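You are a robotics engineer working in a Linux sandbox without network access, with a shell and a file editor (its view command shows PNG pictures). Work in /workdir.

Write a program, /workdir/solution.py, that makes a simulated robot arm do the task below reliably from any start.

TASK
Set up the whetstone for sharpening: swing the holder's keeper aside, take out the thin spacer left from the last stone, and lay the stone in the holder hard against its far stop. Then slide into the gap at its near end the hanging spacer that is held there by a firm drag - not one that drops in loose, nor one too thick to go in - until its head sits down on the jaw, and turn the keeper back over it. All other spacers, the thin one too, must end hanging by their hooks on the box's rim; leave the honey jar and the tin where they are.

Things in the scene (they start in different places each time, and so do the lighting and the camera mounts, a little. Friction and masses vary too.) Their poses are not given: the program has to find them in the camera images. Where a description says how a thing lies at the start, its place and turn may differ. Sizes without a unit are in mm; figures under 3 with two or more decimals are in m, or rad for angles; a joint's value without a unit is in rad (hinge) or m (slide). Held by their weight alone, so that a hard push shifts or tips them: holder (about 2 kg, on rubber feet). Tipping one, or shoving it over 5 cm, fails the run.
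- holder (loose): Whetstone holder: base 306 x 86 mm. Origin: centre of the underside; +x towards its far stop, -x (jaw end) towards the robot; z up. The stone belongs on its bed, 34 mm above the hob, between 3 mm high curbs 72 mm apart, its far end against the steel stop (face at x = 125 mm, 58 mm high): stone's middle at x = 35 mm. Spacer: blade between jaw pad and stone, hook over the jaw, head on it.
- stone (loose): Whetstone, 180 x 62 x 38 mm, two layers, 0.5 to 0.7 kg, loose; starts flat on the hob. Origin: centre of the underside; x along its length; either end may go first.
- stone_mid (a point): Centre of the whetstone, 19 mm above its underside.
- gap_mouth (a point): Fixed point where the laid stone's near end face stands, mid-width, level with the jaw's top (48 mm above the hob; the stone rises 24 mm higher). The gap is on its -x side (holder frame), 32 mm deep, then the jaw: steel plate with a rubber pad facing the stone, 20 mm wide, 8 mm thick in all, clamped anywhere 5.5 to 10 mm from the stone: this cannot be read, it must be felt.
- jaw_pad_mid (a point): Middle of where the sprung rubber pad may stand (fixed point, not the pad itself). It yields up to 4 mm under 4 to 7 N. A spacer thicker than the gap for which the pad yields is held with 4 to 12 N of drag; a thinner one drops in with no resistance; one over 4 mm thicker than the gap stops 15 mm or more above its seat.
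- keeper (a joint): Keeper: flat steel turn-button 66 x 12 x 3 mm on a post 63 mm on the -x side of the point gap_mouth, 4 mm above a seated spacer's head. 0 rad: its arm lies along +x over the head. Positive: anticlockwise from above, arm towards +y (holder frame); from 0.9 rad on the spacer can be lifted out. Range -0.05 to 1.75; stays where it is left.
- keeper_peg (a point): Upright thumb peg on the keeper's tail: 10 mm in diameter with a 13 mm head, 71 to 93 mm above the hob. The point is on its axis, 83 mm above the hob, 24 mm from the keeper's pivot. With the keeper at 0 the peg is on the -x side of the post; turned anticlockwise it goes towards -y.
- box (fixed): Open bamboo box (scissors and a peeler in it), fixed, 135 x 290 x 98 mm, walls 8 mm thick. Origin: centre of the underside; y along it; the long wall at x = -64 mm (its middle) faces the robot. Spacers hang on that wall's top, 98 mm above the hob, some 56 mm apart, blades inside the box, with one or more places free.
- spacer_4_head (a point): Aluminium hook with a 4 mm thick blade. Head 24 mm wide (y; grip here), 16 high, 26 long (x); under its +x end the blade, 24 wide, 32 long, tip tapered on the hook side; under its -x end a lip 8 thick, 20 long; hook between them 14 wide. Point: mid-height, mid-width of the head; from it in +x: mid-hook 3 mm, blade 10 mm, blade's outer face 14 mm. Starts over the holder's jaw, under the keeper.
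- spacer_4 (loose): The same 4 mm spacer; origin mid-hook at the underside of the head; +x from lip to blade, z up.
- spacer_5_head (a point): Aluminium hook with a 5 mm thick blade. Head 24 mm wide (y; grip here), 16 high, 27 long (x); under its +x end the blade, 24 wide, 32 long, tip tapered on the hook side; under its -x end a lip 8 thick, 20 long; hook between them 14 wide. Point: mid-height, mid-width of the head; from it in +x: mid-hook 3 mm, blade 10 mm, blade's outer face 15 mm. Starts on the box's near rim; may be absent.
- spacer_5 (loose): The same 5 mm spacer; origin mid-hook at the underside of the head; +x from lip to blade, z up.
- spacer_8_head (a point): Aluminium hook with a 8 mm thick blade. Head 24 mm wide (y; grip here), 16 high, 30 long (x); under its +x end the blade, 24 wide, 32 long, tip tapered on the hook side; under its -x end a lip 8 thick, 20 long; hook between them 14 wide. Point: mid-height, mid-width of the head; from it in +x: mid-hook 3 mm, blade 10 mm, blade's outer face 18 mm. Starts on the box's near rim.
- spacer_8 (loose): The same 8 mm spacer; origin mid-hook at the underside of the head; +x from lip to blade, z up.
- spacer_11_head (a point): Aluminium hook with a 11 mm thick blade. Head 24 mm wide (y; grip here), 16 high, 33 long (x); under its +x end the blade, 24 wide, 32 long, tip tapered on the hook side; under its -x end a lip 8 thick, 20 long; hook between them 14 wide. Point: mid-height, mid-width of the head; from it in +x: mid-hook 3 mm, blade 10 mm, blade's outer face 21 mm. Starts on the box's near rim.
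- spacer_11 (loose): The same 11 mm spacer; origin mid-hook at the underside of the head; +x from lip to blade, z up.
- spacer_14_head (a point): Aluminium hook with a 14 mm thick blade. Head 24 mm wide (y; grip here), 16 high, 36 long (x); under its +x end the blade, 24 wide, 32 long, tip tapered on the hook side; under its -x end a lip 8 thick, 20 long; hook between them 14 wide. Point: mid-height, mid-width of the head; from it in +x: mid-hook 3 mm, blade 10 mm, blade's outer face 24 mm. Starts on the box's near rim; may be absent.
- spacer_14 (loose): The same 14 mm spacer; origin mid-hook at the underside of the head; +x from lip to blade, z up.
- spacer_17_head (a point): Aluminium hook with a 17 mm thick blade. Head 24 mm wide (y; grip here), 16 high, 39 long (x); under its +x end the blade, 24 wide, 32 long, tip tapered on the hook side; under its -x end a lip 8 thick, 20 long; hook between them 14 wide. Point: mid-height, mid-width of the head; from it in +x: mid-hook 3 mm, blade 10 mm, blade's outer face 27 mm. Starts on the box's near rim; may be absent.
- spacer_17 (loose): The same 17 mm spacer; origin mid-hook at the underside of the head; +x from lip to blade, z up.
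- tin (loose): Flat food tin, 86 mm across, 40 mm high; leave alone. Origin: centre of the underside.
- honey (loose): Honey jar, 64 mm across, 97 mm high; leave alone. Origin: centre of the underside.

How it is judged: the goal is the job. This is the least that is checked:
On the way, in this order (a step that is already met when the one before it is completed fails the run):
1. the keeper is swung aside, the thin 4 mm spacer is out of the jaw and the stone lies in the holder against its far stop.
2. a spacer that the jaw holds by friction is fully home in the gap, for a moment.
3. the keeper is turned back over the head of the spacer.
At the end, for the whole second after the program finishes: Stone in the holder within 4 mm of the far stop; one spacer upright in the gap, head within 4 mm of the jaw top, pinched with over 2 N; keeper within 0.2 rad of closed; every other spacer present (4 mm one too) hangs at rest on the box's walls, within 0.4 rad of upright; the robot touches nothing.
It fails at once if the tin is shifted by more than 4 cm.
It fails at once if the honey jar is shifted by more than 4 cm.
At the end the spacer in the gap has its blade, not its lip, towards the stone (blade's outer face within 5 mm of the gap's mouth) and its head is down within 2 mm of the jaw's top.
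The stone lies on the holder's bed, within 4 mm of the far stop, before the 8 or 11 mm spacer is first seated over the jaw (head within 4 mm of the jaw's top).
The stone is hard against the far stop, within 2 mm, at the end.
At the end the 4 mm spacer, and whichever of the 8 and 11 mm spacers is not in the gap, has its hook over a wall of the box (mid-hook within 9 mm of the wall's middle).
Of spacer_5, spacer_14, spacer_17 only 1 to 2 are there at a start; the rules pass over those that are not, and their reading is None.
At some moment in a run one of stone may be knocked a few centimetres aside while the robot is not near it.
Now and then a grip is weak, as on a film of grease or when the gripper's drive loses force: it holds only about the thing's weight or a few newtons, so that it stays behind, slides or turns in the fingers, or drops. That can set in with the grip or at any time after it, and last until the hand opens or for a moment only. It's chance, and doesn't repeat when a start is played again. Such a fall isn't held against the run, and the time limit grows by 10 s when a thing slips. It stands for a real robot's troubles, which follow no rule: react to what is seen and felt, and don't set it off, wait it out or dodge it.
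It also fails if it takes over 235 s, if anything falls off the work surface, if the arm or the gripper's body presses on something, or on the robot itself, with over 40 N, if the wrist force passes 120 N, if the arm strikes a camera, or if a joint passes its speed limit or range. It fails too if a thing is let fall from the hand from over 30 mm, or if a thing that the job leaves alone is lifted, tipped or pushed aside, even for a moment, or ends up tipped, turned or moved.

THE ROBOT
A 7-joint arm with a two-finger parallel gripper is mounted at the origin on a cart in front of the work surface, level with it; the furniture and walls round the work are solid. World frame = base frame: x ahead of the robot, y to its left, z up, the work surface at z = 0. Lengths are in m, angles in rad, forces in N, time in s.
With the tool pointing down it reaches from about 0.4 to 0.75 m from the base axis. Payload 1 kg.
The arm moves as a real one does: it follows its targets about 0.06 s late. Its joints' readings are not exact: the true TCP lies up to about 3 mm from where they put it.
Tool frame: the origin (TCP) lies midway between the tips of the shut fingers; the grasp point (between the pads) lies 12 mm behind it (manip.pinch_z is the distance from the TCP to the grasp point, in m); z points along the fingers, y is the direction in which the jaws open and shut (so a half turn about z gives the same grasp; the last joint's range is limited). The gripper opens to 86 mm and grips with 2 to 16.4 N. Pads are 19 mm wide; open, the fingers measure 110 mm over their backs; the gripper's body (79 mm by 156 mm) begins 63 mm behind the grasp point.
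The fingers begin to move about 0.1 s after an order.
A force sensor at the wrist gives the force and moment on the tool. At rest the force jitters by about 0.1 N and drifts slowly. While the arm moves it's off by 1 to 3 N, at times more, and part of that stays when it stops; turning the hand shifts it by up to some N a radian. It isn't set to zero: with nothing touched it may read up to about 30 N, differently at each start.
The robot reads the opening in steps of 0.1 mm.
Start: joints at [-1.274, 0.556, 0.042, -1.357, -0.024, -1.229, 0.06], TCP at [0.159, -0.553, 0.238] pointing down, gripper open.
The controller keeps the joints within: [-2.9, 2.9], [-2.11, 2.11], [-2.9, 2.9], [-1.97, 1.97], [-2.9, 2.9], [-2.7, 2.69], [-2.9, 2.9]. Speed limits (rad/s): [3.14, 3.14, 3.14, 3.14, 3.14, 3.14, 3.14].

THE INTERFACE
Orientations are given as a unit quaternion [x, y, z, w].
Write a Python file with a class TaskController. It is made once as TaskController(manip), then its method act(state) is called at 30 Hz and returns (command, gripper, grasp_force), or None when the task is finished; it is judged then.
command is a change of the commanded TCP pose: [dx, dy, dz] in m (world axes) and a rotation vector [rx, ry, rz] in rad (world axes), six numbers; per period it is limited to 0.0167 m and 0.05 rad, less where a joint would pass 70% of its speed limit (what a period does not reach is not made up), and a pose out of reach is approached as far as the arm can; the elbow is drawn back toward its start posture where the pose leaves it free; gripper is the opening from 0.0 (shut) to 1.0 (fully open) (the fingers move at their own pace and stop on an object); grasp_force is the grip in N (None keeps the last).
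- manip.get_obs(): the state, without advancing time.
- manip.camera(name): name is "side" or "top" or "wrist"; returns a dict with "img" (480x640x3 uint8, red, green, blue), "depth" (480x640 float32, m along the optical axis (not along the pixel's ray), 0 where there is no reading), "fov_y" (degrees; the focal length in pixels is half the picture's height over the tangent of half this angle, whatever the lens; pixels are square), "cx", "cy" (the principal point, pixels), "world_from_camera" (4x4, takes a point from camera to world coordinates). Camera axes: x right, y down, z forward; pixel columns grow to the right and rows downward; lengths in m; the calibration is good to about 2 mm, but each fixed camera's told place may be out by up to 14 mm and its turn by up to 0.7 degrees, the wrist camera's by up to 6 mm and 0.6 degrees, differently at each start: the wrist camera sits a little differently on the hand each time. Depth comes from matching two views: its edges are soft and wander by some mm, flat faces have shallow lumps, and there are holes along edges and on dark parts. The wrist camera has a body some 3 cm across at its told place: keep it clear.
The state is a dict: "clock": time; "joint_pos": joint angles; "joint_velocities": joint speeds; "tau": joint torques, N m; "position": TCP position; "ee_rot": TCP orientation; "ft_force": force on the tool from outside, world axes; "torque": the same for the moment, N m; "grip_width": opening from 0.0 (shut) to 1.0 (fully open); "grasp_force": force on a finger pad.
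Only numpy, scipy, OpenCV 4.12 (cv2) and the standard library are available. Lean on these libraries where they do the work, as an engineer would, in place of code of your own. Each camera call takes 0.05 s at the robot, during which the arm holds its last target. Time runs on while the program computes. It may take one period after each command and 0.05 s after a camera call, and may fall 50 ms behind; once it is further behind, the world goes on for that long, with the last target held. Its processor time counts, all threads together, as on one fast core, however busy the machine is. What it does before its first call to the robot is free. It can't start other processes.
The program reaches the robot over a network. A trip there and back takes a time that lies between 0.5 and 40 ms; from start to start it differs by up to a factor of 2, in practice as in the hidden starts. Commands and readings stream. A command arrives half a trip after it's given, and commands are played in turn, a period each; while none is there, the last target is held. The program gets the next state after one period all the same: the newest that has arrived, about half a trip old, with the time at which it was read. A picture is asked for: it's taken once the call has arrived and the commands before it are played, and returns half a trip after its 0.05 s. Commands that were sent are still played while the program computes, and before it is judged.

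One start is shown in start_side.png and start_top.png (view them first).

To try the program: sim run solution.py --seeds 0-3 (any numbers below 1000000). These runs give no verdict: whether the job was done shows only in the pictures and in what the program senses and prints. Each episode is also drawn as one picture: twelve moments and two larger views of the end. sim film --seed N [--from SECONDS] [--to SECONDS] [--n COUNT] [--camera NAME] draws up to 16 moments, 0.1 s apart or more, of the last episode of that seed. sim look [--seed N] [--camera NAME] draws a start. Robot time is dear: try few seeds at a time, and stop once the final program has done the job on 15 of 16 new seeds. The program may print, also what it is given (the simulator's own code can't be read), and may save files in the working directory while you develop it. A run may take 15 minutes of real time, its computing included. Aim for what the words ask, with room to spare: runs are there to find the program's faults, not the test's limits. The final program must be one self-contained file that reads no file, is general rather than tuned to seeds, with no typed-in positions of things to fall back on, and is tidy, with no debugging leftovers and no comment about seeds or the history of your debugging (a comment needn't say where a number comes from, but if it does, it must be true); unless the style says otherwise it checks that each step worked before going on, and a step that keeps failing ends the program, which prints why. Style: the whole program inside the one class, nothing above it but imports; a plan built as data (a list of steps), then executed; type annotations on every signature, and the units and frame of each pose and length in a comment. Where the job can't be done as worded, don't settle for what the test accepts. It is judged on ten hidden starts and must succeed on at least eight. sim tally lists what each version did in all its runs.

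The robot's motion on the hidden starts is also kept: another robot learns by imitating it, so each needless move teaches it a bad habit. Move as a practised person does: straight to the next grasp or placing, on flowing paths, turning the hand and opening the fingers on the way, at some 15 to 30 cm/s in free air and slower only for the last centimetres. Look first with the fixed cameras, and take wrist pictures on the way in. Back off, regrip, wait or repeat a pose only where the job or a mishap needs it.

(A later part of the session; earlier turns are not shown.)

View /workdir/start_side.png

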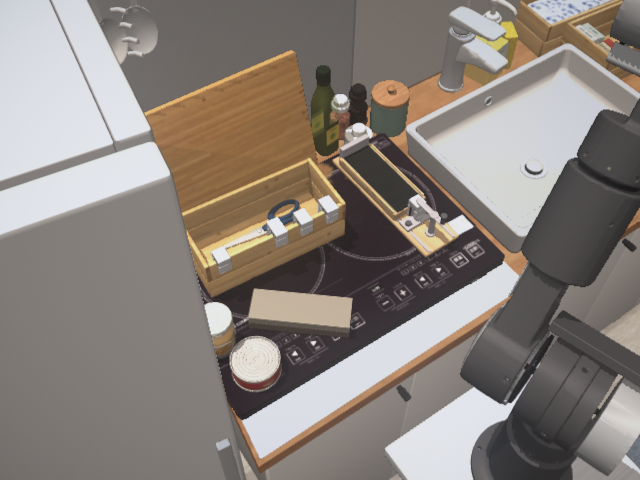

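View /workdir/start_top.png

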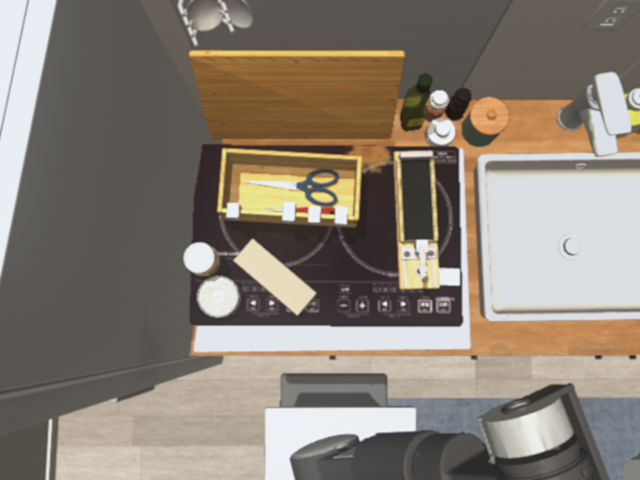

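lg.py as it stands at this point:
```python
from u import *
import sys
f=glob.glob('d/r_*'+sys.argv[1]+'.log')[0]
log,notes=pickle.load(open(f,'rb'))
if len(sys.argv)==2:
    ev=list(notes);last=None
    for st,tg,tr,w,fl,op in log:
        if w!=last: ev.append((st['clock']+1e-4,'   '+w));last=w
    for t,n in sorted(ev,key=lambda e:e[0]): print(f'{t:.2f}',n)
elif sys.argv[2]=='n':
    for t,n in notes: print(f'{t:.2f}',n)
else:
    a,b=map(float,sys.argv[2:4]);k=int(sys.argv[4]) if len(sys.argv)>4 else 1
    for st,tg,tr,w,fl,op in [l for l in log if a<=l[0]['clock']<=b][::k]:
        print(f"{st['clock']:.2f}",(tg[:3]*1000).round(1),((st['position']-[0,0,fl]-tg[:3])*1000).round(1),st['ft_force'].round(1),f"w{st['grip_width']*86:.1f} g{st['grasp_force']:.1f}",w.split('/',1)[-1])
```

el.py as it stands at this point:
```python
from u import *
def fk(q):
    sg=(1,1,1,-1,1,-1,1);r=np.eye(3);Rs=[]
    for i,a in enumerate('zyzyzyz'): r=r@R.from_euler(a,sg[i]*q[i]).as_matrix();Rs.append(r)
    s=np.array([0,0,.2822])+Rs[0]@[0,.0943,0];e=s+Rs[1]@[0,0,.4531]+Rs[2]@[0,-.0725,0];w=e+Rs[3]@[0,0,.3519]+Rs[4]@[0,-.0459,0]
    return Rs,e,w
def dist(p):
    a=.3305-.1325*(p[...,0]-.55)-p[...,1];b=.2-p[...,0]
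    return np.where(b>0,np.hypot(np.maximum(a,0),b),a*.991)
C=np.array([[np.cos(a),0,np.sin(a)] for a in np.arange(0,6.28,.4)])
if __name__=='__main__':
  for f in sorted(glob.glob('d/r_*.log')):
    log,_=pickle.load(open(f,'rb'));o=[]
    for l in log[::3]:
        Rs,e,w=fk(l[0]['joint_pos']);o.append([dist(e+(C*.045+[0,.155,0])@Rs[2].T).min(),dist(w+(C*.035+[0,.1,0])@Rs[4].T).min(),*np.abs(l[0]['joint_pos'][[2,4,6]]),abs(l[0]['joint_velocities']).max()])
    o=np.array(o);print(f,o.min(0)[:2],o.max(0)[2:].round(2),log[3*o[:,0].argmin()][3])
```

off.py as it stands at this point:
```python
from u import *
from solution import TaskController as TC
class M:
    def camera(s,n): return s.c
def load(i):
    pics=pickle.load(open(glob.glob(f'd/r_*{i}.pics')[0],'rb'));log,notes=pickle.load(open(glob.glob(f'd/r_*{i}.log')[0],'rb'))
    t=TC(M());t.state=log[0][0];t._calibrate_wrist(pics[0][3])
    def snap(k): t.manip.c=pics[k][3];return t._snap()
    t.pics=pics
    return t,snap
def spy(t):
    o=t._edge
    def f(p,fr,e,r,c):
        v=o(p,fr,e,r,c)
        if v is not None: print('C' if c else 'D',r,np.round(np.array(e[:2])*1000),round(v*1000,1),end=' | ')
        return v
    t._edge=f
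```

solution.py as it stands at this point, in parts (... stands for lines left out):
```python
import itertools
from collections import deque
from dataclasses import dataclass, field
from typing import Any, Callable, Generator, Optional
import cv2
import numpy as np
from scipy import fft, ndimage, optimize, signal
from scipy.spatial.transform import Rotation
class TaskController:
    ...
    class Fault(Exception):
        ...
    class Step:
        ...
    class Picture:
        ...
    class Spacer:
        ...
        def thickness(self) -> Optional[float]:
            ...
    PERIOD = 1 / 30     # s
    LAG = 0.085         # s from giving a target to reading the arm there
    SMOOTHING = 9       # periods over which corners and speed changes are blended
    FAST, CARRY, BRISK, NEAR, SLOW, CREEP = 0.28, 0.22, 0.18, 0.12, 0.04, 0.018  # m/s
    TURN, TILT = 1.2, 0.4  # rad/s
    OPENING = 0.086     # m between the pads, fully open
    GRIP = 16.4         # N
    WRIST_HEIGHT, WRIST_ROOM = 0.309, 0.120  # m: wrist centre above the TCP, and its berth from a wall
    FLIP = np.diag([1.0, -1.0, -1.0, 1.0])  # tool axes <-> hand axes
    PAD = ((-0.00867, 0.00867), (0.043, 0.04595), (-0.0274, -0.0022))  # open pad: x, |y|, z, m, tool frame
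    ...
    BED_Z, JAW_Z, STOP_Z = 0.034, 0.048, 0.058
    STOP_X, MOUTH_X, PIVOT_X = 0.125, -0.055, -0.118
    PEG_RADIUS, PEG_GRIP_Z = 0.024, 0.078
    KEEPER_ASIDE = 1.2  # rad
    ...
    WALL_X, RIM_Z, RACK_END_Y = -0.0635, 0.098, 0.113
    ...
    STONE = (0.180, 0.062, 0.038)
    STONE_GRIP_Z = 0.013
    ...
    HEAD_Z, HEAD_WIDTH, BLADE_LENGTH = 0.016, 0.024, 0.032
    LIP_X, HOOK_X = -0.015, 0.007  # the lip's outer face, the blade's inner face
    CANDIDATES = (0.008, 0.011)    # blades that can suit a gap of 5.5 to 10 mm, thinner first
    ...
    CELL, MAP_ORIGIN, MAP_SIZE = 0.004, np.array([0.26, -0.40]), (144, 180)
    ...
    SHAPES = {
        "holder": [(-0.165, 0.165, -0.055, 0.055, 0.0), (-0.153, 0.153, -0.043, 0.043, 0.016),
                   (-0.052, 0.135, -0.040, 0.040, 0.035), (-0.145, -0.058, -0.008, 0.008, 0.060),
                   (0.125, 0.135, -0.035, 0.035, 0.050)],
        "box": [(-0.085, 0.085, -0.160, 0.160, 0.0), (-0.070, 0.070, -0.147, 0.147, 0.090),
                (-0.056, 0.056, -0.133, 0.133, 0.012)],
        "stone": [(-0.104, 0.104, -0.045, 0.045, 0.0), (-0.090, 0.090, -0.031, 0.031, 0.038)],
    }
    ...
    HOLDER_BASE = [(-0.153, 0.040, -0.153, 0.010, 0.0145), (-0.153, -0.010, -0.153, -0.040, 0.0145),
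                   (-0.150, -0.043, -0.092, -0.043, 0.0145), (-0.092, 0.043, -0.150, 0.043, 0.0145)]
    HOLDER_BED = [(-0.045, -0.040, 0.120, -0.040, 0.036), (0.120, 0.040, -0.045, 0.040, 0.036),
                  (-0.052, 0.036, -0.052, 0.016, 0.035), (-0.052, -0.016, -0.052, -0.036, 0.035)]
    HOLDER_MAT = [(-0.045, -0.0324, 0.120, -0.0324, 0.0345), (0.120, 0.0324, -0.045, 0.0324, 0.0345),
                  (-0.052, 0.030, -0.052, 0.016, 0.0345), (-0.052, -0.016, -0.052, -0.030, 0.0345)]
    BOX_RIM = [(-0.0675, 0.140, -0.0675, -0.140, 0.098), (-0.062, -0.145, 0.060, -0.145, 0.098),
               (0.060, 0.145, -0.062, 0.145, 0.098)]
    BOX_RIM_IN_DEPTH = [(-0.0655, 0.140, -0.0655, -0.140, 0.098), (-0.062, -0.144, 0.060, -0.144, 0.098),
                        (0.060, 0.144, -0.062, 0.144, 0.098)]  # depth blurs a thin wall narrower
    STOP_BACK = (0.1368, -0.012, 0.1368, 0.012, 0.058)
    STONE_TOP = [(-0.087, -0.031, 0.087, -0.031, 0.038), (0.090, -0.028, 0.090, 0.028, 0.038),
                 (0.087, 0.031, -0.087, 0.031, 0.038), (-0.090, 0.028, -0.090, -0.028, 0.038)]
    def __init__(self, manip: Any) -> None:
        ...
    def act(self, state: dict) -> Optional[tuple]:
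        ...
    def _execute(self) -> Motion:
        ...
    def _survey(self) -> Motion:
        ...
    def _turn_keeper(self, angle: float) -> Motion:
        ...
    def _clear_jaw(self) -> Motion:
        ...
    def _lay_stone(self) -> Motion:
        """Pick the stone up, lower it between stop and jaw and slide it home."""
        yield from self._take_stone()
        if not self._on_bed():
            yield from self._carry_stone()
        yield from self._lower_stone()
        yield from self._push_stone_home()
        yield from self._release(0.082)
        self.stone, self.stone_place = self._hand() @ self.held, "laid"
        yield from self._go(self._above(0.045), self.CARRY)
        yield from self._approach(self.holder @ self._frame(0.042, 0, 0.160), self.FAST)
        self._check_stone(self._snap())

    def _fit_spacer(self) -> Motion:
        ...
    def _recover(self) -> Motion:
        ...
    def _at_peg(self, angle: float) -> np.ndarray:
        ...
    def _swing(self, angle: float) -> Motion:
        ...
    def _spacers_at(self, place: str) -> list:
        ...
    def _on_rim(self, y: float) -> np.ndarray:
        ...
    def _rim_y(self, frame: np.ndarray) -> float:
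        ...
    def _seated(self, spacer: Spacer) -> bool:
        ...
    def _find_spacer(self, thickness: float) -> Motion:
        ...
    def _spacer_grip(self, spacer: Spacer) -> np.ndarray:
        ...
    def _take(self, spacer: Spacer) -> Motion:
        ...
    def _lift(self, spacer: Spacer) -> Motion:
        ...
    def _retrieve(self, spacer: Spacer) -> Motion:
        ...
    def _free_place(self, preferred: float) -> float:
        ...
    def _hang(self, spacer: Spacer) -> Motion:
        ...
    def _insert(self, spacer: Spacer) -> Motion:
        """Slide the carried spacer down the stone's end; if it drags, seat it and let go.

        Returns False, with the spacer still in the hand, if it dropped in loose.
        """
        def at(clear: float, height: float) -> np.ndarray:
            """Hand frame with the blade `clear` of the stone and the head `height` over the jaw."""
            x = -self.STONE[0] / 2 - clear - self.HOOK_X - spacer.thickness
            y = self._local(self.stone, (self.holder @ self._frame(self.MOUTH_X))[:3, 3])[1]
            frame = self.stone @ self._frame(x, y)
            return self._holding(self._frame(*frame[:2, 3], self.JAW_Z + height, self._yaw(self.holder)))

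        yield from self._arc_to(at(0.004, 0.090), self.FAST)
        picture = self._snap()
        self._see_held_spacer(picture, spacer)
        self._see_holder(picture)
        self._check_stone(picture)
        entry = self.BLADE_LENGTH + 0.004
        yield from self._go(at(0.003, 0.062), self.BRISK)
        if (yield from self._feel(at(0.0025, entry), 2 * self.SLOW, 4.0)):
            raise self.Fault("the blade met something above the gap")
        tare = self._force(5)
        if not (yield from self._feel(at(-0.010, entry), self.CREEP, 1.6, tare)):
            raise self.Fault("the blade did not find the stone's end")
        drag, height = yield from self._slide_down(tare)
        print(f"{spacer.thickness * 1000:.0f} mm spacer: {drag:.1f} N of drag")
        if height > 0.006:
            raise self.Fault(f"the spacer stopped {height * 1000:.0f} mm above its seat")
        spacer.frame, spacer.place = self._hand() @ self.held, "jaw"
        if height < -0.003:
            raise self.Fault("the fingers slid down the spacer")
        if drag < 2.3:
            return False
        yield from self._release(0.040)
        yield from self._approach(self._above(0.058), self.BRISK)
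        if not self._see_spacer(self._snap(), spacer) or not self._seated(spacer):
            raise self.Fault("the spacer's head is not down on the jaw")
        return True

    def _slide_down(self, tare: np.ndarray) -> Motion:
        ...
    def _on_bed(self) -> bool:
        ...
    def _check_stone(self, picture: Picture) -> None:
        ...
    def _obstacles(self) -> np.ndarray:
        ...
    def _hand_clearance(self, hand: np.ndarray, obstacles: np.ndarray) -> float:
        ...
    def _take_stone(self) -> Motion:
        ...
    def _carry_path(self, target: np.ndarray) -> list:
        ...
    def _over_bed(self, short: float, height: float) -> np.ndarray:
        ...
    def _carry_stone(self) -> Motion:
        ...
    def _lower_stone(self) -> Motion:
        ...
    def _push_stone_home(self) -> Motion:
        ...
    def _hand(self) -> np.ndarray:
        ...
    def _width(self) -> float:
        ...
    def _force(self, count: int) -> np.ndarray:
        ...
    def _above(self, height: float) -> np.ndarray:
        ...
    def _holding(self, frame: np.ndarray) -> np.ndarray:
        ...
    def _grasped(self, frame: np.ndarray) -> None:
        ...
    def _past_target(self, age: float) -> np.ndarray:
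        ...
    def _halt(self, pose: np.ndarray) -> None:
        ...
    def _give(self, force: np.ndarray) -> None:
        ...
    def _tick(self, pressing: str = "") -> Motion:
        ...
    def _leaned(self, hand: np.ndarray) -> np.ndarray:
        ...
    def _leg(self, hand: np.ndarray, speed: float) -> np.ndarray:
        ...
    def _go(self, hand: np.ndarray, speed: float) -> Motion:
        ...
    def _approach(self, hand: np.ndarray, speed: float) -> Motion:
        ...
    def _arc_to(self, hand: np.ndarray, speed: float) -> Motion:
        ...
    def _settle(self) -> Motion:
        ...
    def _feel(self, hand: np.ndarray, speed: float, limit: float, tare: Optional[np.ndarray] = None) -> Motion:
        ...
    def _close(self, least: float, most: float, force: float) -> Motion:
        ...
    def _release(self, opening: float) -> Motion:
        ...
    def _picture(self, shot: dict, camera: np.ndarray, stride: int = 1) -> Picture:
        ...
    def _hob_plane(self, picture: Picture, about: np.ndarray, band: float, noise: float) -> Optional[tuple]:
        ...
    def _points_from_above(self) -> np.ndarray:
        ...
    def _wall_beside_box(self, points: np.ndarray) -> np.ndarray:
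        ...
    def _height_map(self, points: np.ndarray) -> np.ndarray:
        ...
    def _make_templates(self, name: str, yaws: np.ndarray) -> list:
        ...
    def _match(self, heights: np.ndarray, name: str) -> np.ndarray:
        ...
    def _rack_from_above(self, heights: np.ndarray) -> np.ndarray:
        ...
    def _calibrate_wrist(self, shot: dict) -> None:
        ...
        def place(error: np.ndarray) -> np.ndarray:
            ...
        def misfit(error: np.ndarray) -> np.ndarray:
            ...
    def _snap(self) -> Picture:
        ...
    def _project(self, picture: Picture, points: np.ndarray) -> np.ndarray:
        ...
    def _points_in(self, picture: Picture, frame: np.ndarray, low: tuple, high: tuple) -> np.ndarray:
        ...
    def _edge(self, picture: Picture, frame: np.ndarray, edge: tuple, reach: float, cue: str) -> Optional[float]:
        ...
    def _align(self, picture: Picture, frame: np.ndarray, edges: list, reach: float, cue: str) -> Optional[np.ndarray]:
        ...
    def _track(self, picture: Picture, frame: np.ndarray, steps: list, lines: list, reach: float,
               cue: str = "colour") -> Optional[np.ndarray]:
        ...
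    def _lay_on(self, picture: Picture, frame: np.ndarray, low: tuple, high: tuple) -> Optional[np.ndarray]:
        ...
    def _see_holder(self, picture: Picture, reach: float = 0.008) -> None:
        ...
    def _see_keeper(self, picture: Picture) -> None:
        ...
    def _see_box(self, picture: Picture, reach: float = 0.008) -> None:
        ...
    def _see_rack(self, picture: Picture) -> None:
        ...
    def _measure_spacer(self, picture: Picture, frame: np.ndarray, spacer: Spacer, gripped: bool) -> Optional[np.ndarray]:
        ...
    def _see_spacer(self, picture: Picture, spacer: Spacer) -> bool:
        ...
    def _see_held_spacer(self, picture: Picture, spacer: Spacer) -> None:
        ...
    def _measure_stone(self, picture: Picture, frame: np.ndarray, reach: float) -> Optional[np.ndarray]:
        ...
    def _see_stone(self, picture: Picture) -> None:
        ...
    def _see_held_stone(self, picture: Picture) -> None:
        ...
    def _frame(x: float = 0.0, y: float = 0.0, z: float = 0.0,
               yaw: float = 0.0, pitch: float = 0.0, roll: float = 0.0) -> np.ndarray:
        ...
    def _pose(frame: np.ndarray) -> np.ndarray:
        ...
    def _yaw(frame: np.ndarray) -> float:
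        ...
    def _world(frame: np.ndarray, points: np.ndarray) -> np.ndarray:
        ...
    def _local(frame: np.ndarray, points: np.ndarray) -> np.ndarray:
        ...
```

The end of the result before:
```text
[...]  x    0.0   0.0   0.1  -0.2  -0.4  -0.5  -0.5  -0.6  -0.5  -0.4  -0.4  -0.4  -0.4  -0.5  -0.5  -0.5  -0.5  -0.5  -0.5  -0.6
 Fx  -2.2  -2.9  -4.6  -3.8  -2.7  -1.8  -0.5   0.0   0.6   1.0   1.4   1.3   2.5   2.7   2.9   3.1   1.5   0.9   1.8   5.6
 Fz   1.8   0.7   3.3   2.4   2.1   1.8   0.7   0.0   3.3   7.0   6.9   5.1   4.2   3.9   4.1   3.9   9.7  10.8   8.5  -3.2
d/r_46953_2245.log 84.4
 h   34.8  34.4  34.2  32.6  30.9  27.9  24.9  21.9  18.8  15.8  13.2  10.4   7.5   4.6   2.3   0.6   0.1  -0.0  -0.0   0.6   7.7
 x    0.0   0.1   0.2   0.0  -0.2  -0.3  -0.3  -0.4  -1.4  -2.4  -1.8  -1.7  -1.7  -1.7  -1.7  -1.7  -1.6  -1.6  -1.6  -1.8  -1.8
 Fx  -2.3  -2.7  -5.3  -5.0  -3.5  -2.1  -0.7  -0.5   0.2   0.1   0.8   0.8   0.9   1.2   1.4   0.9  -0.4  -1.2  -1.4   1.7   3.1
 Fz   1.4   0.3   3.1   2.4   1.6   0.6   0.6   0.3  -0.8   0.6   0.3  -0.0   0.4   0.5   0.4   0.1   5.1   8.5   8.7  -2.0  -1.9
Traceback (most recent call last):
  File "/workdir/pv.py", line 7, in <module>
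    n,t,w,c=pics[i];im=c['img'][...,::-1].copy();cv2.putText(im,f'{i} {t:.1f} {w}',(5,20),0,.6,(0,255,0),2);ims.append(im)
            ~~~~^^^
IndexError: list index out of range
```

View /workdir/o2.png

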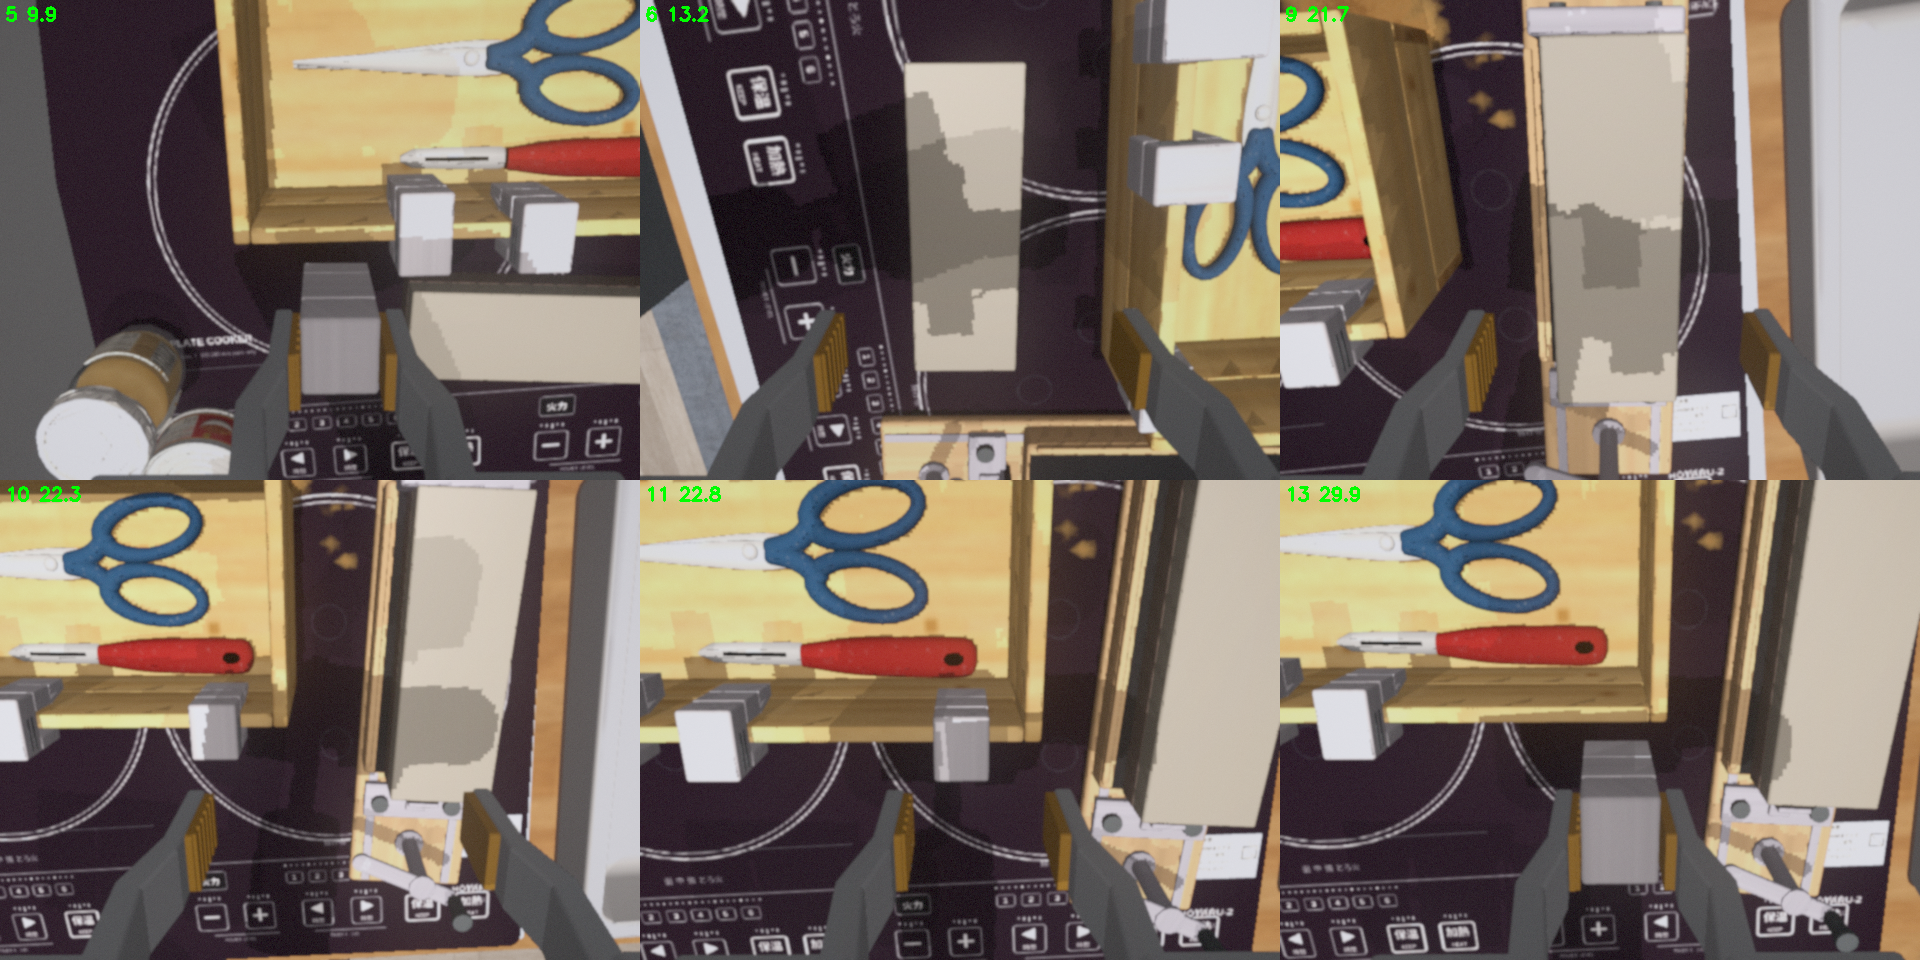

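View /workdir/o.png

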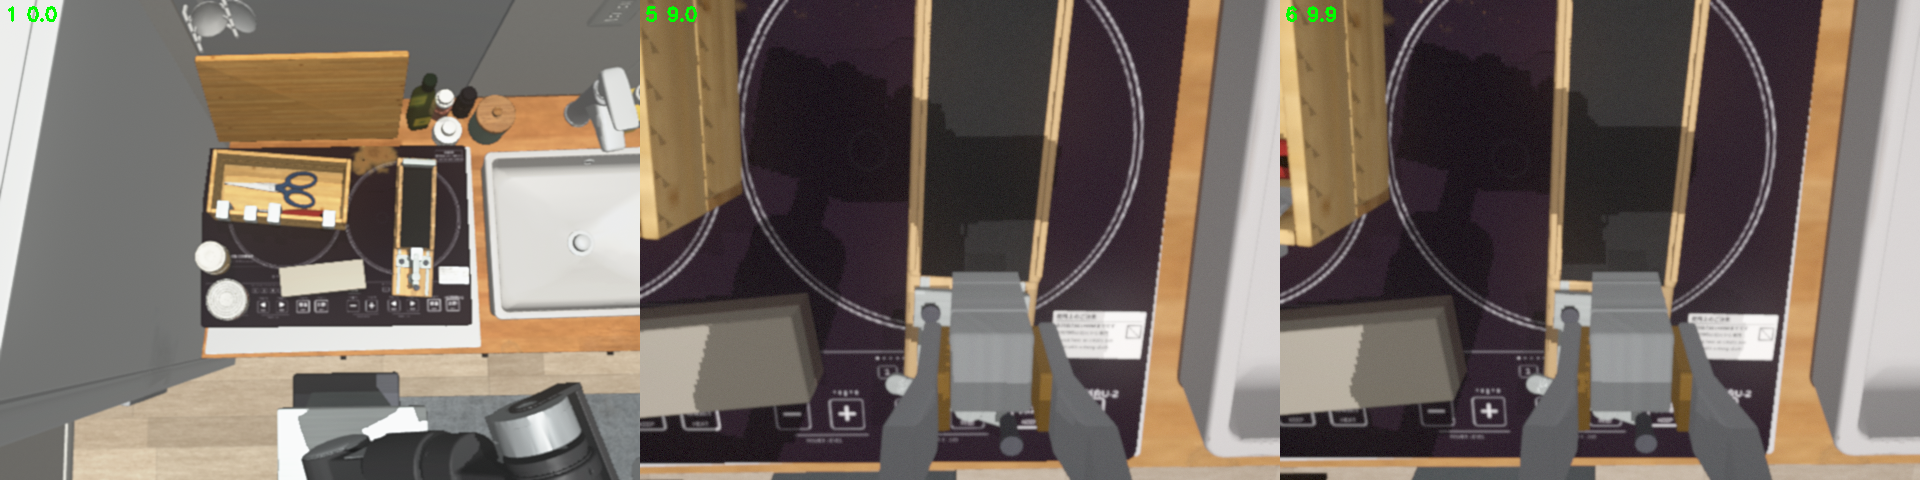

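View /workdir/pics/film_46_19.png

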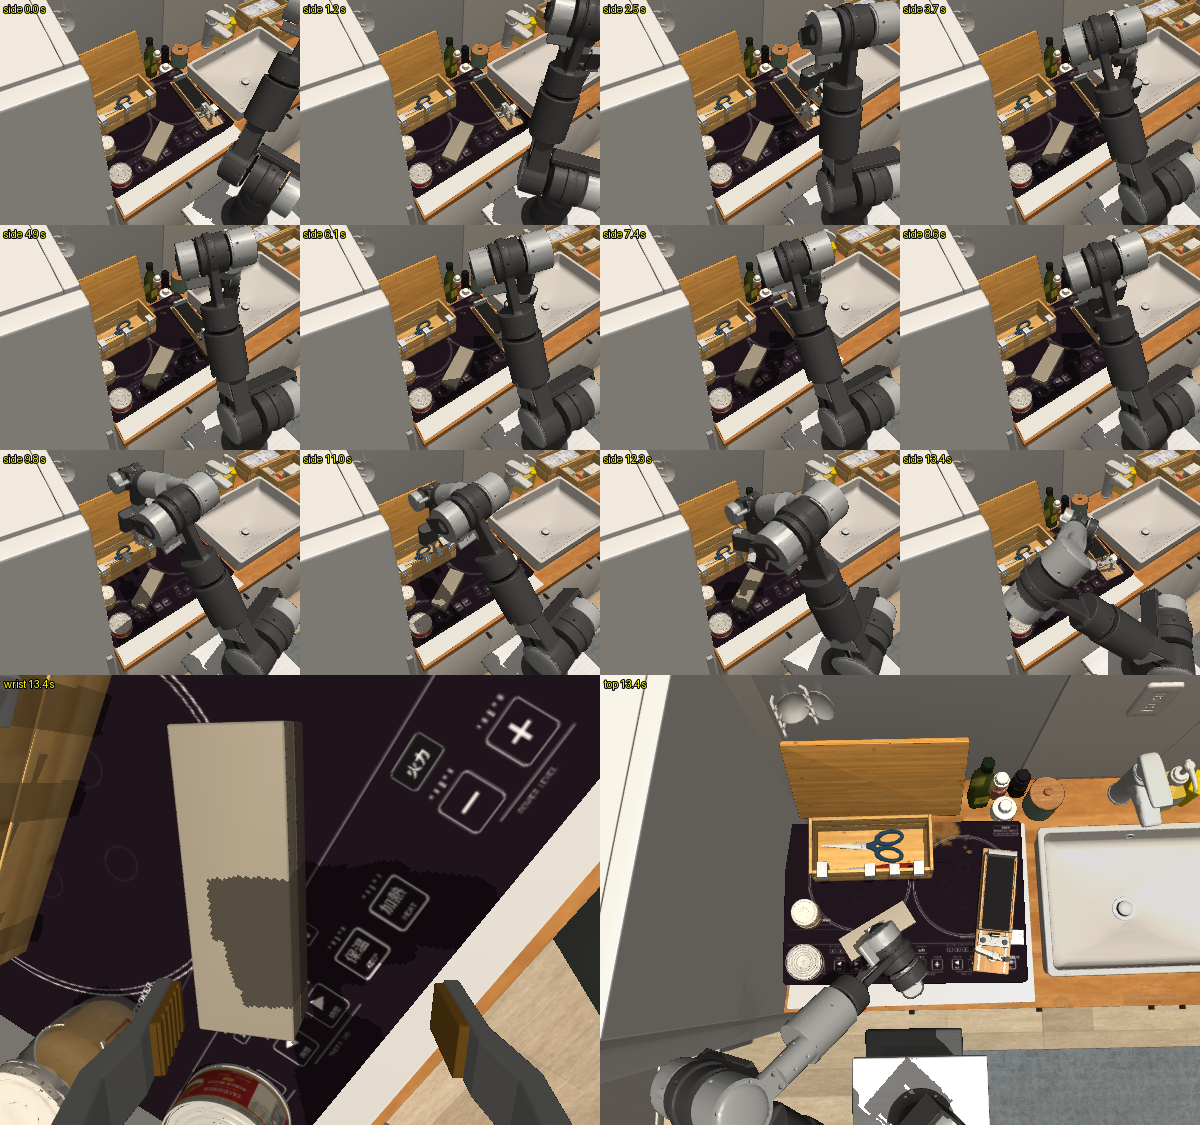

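```bash
cd /workdir; python3 lg.py 2245 50.5 52.4 3; python3 lg.py 2330 30.6 33.5 4; cat > v8.py <<'E'
from el import *
def full(q):
    Rs,e,w=fk(q);return w+Rs[5]@[0,0,.3092],Rs[6]@np.diag([-1,-1,1.])
q0=np.array([-1.274,0.556,0.042,-1.357,-0.024,-1.229,0.06])
def err(q,p,Rt):
    a,b=full(q);return np.r_[p-a,R.from_matrix(Rt@b.T).as_rotvec()]
def sol(p,yaw=0):
    Rt=R.from_euler('z',yaw).as_matrix()@np.diag([1,-1,-1.]);az=np.arctan2(p[1],p[0])
    r=least_squares(lambda q:np.r_[err(q,p,Rt)*100,q[2]*.05],[az+.3,.7,-.3,-1.9,.3,-.6,0],bounds=([-3,-3,-3,-1.96,-3,-3,-3],3))
    Rs,e,w=fk(r.x);return r.x,dist(e+(C*.045+[0,.155,0])@Rs[2].T).min(),np.abs(r.fun[:6]).max()
for x in(.34,.355,.37,.385,.40,.42,.45):
    print(x,[(y,)+tuple(np.round([s[1]*1000,s[0][2],s[2]],1).tolist()) for y in(-.15,-.08,0,.05,.1,.15) for s in[sol(np.array([x,y,.015]))]])
im=np.full((900,1800,3),255,np.uint8)
for f in glob.glob('d/p1_*')+glob.glob('d/p3_*')+glob.glob('d/p2_*'):
  log,pics,fd=pickle.load(open(f,'rb'))
  for k,(n,c,a,b) in enumerate(pics):
    if n=='side' or 'p3' in f:
        T=np.linalg.inv(tool(b));P=cloud(c).reshape(-1,3)@T[:3,:3].T+T[:3,3]
        P=P[(abs(P[:,0])<.08)&(abs(P[:,1])<.1)&(P[:,2]<-.08)&(P[:,2]>-.175)];print(n,len(P))
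        co=np.random.randint(0,220,3).tolist()
        for p in P: cv2.circle(im,(int(450+p[1]*4000),int(450-p[0]*4000)),1,co);cv2.circle(im,(int(1350+p[0]*4000),int(800+p[2]*4000)),1,co)
im[50::100]//=2;im[:,50::100]//=2
cv2.imwrite('o2.png',im)
ims=[]
for i in(2247,2298,2306,2338,2309,2244,2242,2330):
    pics=pickle.load(open(glob.glob(f'd/r_*{i}.pics')[0],'rb'));log,notes=pickle.load(open(glob.glob(f'd/r_*{i}.log')[0],'rb'))
    t,n=[x for x in notes if 'check_stone' in x[1]][0];c=[p for p in pics if p[1]==t][0][3]
    im=cv2.resize(c['img'][0:110,230:450,::-1],None,fx=2,fy=2);cv2.putText(im,str(i)+n[n.index('stop'):],(5,200),0,.6,(0,0,255));ims.append(im)
cv2.imwrite('o.png',np.vstack([np.hstack(ims[:4]),np.hstack(ims[4:])]))
E
python3 v8.py
```

View /workdir/o2.png

View /workdir/o.png

```text
50.50 [ 464.5 -154.    85.7] [-3.7  0.6 -0.3] [-5.8  2.8 -3.9] w24.0 g16.4 insert/feel
50.60 [ 463.4 -153.9   85.6] [-2.4  0.5 -0.2] [-7.3  3.6 -2.5] w24.0 g16.4 insert/slide_down
50.70 [ 462.3 -153.8   84.4] [-1.3  0.4  0.9] [-8.4  4.  -2.1] w24.0 g16.4 insert/slide_down
50.80 [ 460.2 -153.6   82. ] [0.7 0.  2.4] [-10.3   3.9  -2. ] w24.0 g16.4 insert/slide_down
50.90 [ 458.3 -153.4   79.2] [ 2.4 -0.4  3.3] [-8.6  3.6 -2.1] w24.0 g16.4 insert/slide_down
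51.00 [ 457.2 -153.3   76.4] [ 3.3 -0.5  4.4] [-7.4  3.5 -2.8] w24.0 g16.4 insert/slide_down
51.10 [ 456.9 -153.2   73.6] [ 3.6 -0.4  4.5] [-5.6  3.5 -3.5] w24.0 g16.4 insert/slide_down
51.20 [ 456.7 -153.2   70.8] [ 3.7 -0.   4.2] [-5.1  3.1 -3.7] w24.0 g16.4 insert/slide_down
51.30 [ 456.7 -153.2   68. ] [3.5 0.1 3.8] [-4.  3. -4.] w24.0 g16.4 insert/slide_down
51.40 [ 456.9 -153.2   65.2] [ 3.7 -0.1  4.5] [-3.8  4.2  1.3] w24.0 g16.4 insert/slide_down
51.58 [ 457.1 -153.3   62.4] [ 3.4 -0.8  4.2] [-3.2  3.5  0.6] w24.0 g16.4 insert/slide_down
51.68 [ 457.4 -153.3   59.6] [ 3. -1.  5.] [-2.9  3.7  1.9] w24.0 g16.4 insert/slide_down
51.78 [ 458.4 -153.4   56.8] [ 2.1 -0.8  4.2] [-1.3  3.2 -0.7] w24.0 g16.4 insert/slide_down
51.88 [ 459.8 -153.5   54.2] [ 0.7 -0.6  3.9] [-1.7  3.3 -0.9] w24.0 g16.4 insert/slide_down
51.98 [ 461.4 -153.7   52. ] [-0.9 -0.4  2.9] [-0.8  3.  -1.4] w24.0 g16.4 insert/slide_down
52.08 [ 463.1 -153.9   50.6] [-2.6 -0.3  1.9] [-0.6  3.  -1.4] w24.0 g16.4 insert/slide_down
52.18 [ 464.9 -154.    49.5] [-4.4  0.2  1.3] [-1.7  1.8  1.4] w24.0 g16.4 insert/slide_down
52.28 [ 460.5 -153.8   51.9] [ 0.  -0.  -1.1] [-4.9  2.3  7. ] w24.0 g16.4 lift/go
52.38 [ 460.5 -153.8   56.2] [ 0.   0.  -5.5] [-4.5  2.1  6.1] w24.0 g16.4 lift/go
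30.62 [ 578.9 -191.9   47.2] [-0.8 -1.5 -0.4] [ 8.   1.3 -1.9] w85.8 g0.0 lay_stone/take_stone/close
30.75 [ 578.9 -191.9   47.2] [-0.7 -1.4 -0.5] [ 7.8  1.2 -2.1] w67.6 g0.0 lay_stone/take_stone/close
30.88 [ 578.9 -191.9   47.5] [-0.7 -0.2 -0.7] [8.3 3.4 0.3] w62.2 g16.4 lay_stone/lower_stone/go
31.02 [ 578.8 -191.4   49.5] [-0.8 -0.8 -2.9] [ 8.4  3.7 -0.7] w62.2 g16.4 lay_stone/lower_stone/go
31.15 [ 578.5 -188.5   50.7] [-0.5 -3.7 -4.2] [ 9.4  3.1 -3.2] w62.2 g16.4 lay_stone/lower_stone/settle
31.28 [ 578.3 -186.7   50.5] [-2.7 -5.2 -2.4] [ 7.7  1.  -4.3] w62.2 g16.4 lay_stone/lower_stone/settle
31.42 [ 578.4 -186.6   50.5] [-2.1 -5.2  0.3] [ 7.  -1.4 -4.8] w62.2 g16.4 lay_stone/push_stone_home/feel
31.55 [ 579.6 -186.7   50.5] [-1.9 -2.6  1.3] [ 6.7 -1.6 -4.4] w62.2 g16.4 lay_stone/push_stone_home/feel
31.68 [ 581.8 -186.8   50.5] [-2.7  1.5  1.3] [ 6.9 -2.4 -3.2] w62.2 g16.4 lay_stone/push_stone_home/feel
31.82 [ 584.2 -186.9   50.5] [-2.7  3.4  2.5] [ 6.  -0.8 -4.5] w62.2 g16.4 lay_stone/push_stone_home/feel
31.95 [ 586.5 -187.    50.5] [0.1 3.3 2.9] [ 6.1  0.5 -0.5] w62.2 g16.4 lay_stone/push_stone_home/feel
32.08 [ 588.9 -187.    50.5] [1.6 3.2 0.1] [ 7.2  0.8 -0.1] w62.2 g16.4 lay_stone/push_stone_home/feel
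32.22 [ 591.2 -187.1   50.5] [ 0.8  3.2 -2. ] [ 7.4  3.1 -0.6] w62.2 g16.4 lay_stone/push_stone_home/feel
32.35 [ 593.6 -187.2   50.5] [-0.5  3.2 -2.5] [ 6.2  4.8 -2.1] w62.2 g16.4 lay_stone/push_stone_home/feel
32.48 [ 595.9 -187.3   50.5] [-0.3  0.2 -1.9] [ 7.2  3.6 -4. ] w62.2 g16.4 lay_stone/push_stone_home/feel
32.62 [ 597.8 -187.4   50.5] [-0.  -4.2  0.4] [ 7.3  3.  -4.4] w62.2 g16.4 lay_stone/push_stone_home/feel
32.75 [ 598.3 -187.4   50.5] [ 0.4 -4.2  0.7] [ 6.   2.2 -3.6] w62.2 g16.4 lay_stone/push_stone_home/feel
32.88 [ 598.3 -187.4   50.5] [ 0.7 -4.2  0.7] [ 6.1  0.8 -3.4] w62.2 g16.4 lay_stone/push_stone_home/feel
33.02 [ 598.3 -187.4   50.5] [ 1.  -4.2  0.8] [ 5.9 -0.7 -3. ] w62.2 g16.4 lay_stone/push_stone_home/feel
33.15 [ 598.3 -187.4   50.5] [ 1.7 -4.1  0.9] [ 5.6 -1.6 -2.9] w62.2 g16.4 lay_stone/push_stone_home/feel
33.28 [ 598.3 -187.4   50.5] [ 2.2 -3.4  0.8] [ 6.6 -4.1 -0.7] w62.2 g16.4 lay_stone/push_stone_home/feel
33.42 [ 601.5 -187.2   50.9] [0.  0.  0.1] [ 6.6 -3.8 -1.3] w62.2 g16.4 feel
0.34 [(-0.15, 120.7, -0.8, 0.0), (-0.08, 13.8, -1.4, 0.3), (0, -51.6, -1.4, 1.2), (0.05, -81.3, -1.4, 0.8), (0.1, -79.7, -1.2, 0.0), (0.15, 52.7, -0.8, 0.0)]
0.355 [(-0.15, 150.6, -0.6, 0.0), (-0.08, 34.8, -0.9, 0.0), (0, -55.0, -1.2, 0.0), (0.05, -70.6, -1.1, 0.0), (0.1, -41.9, -0.8, 0.0), (0.15, 36.7, -0.6, 0.0)]
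0.37 [(-0.15, 175.7, -0.5, 0.0), (-0.08, 77.1, -0.7, 0.0), (0, -2.4, -0.8, 0.0), (0.05, -19.4, -0.8, 0.0), (0.1, -14.2, -0.6, 0.0), (0.15, 21.3, -0.5, 0.0)]
0.385 [(-0.15, 198.2, -0.3, 0.0), (-0.08, 110.4, -0.5, 0.0), (0, 38.6, -0.6, 0.0), (0.05, 18.4, -0.6, 0.0), (0.1, 14.8, -0.5, 0.0), (0.15, 22.5, -0.3, 0.0)]
0.4 [(-0.15, 219.4, -0.2, 0.0), (-0.08, 138.7, -0.4, 0.0), (0, 71.5, -0.5, 0.0), (0.05, 48.8, -0.4, 0.0), (0.1, 40.0, -0.3, 0.0), (0.15, 41.6, -0.2, 0.0)]
0.42 [(-0.15, 247.8, -0.1, 0.0), (-0.08, 173.1, -0.2, 0.0), (0, 107.9, -0.3, 0.0), (0.05, 83.3, -0.3, 0.0), (0.1, 71.1, -0.2, 0.0), (0.15, 68.5, -0.1, 0.0)]
0.45 [(-0.15, 259.3, -0.0, 0.0), (-0.08, 220.2, -0.0, 0.0), (0, 157.3, -0.0, 0.0), (0.05, 131.0, -0.0, 0.0), (0.1, 106.5, -0.0, 0.0), (0.15, 81.3, -0.0, 0.0)]
side 2183
side 3517
side 2257
side 2205
side 3520
side 440
a 10761
a 0
side 127
```

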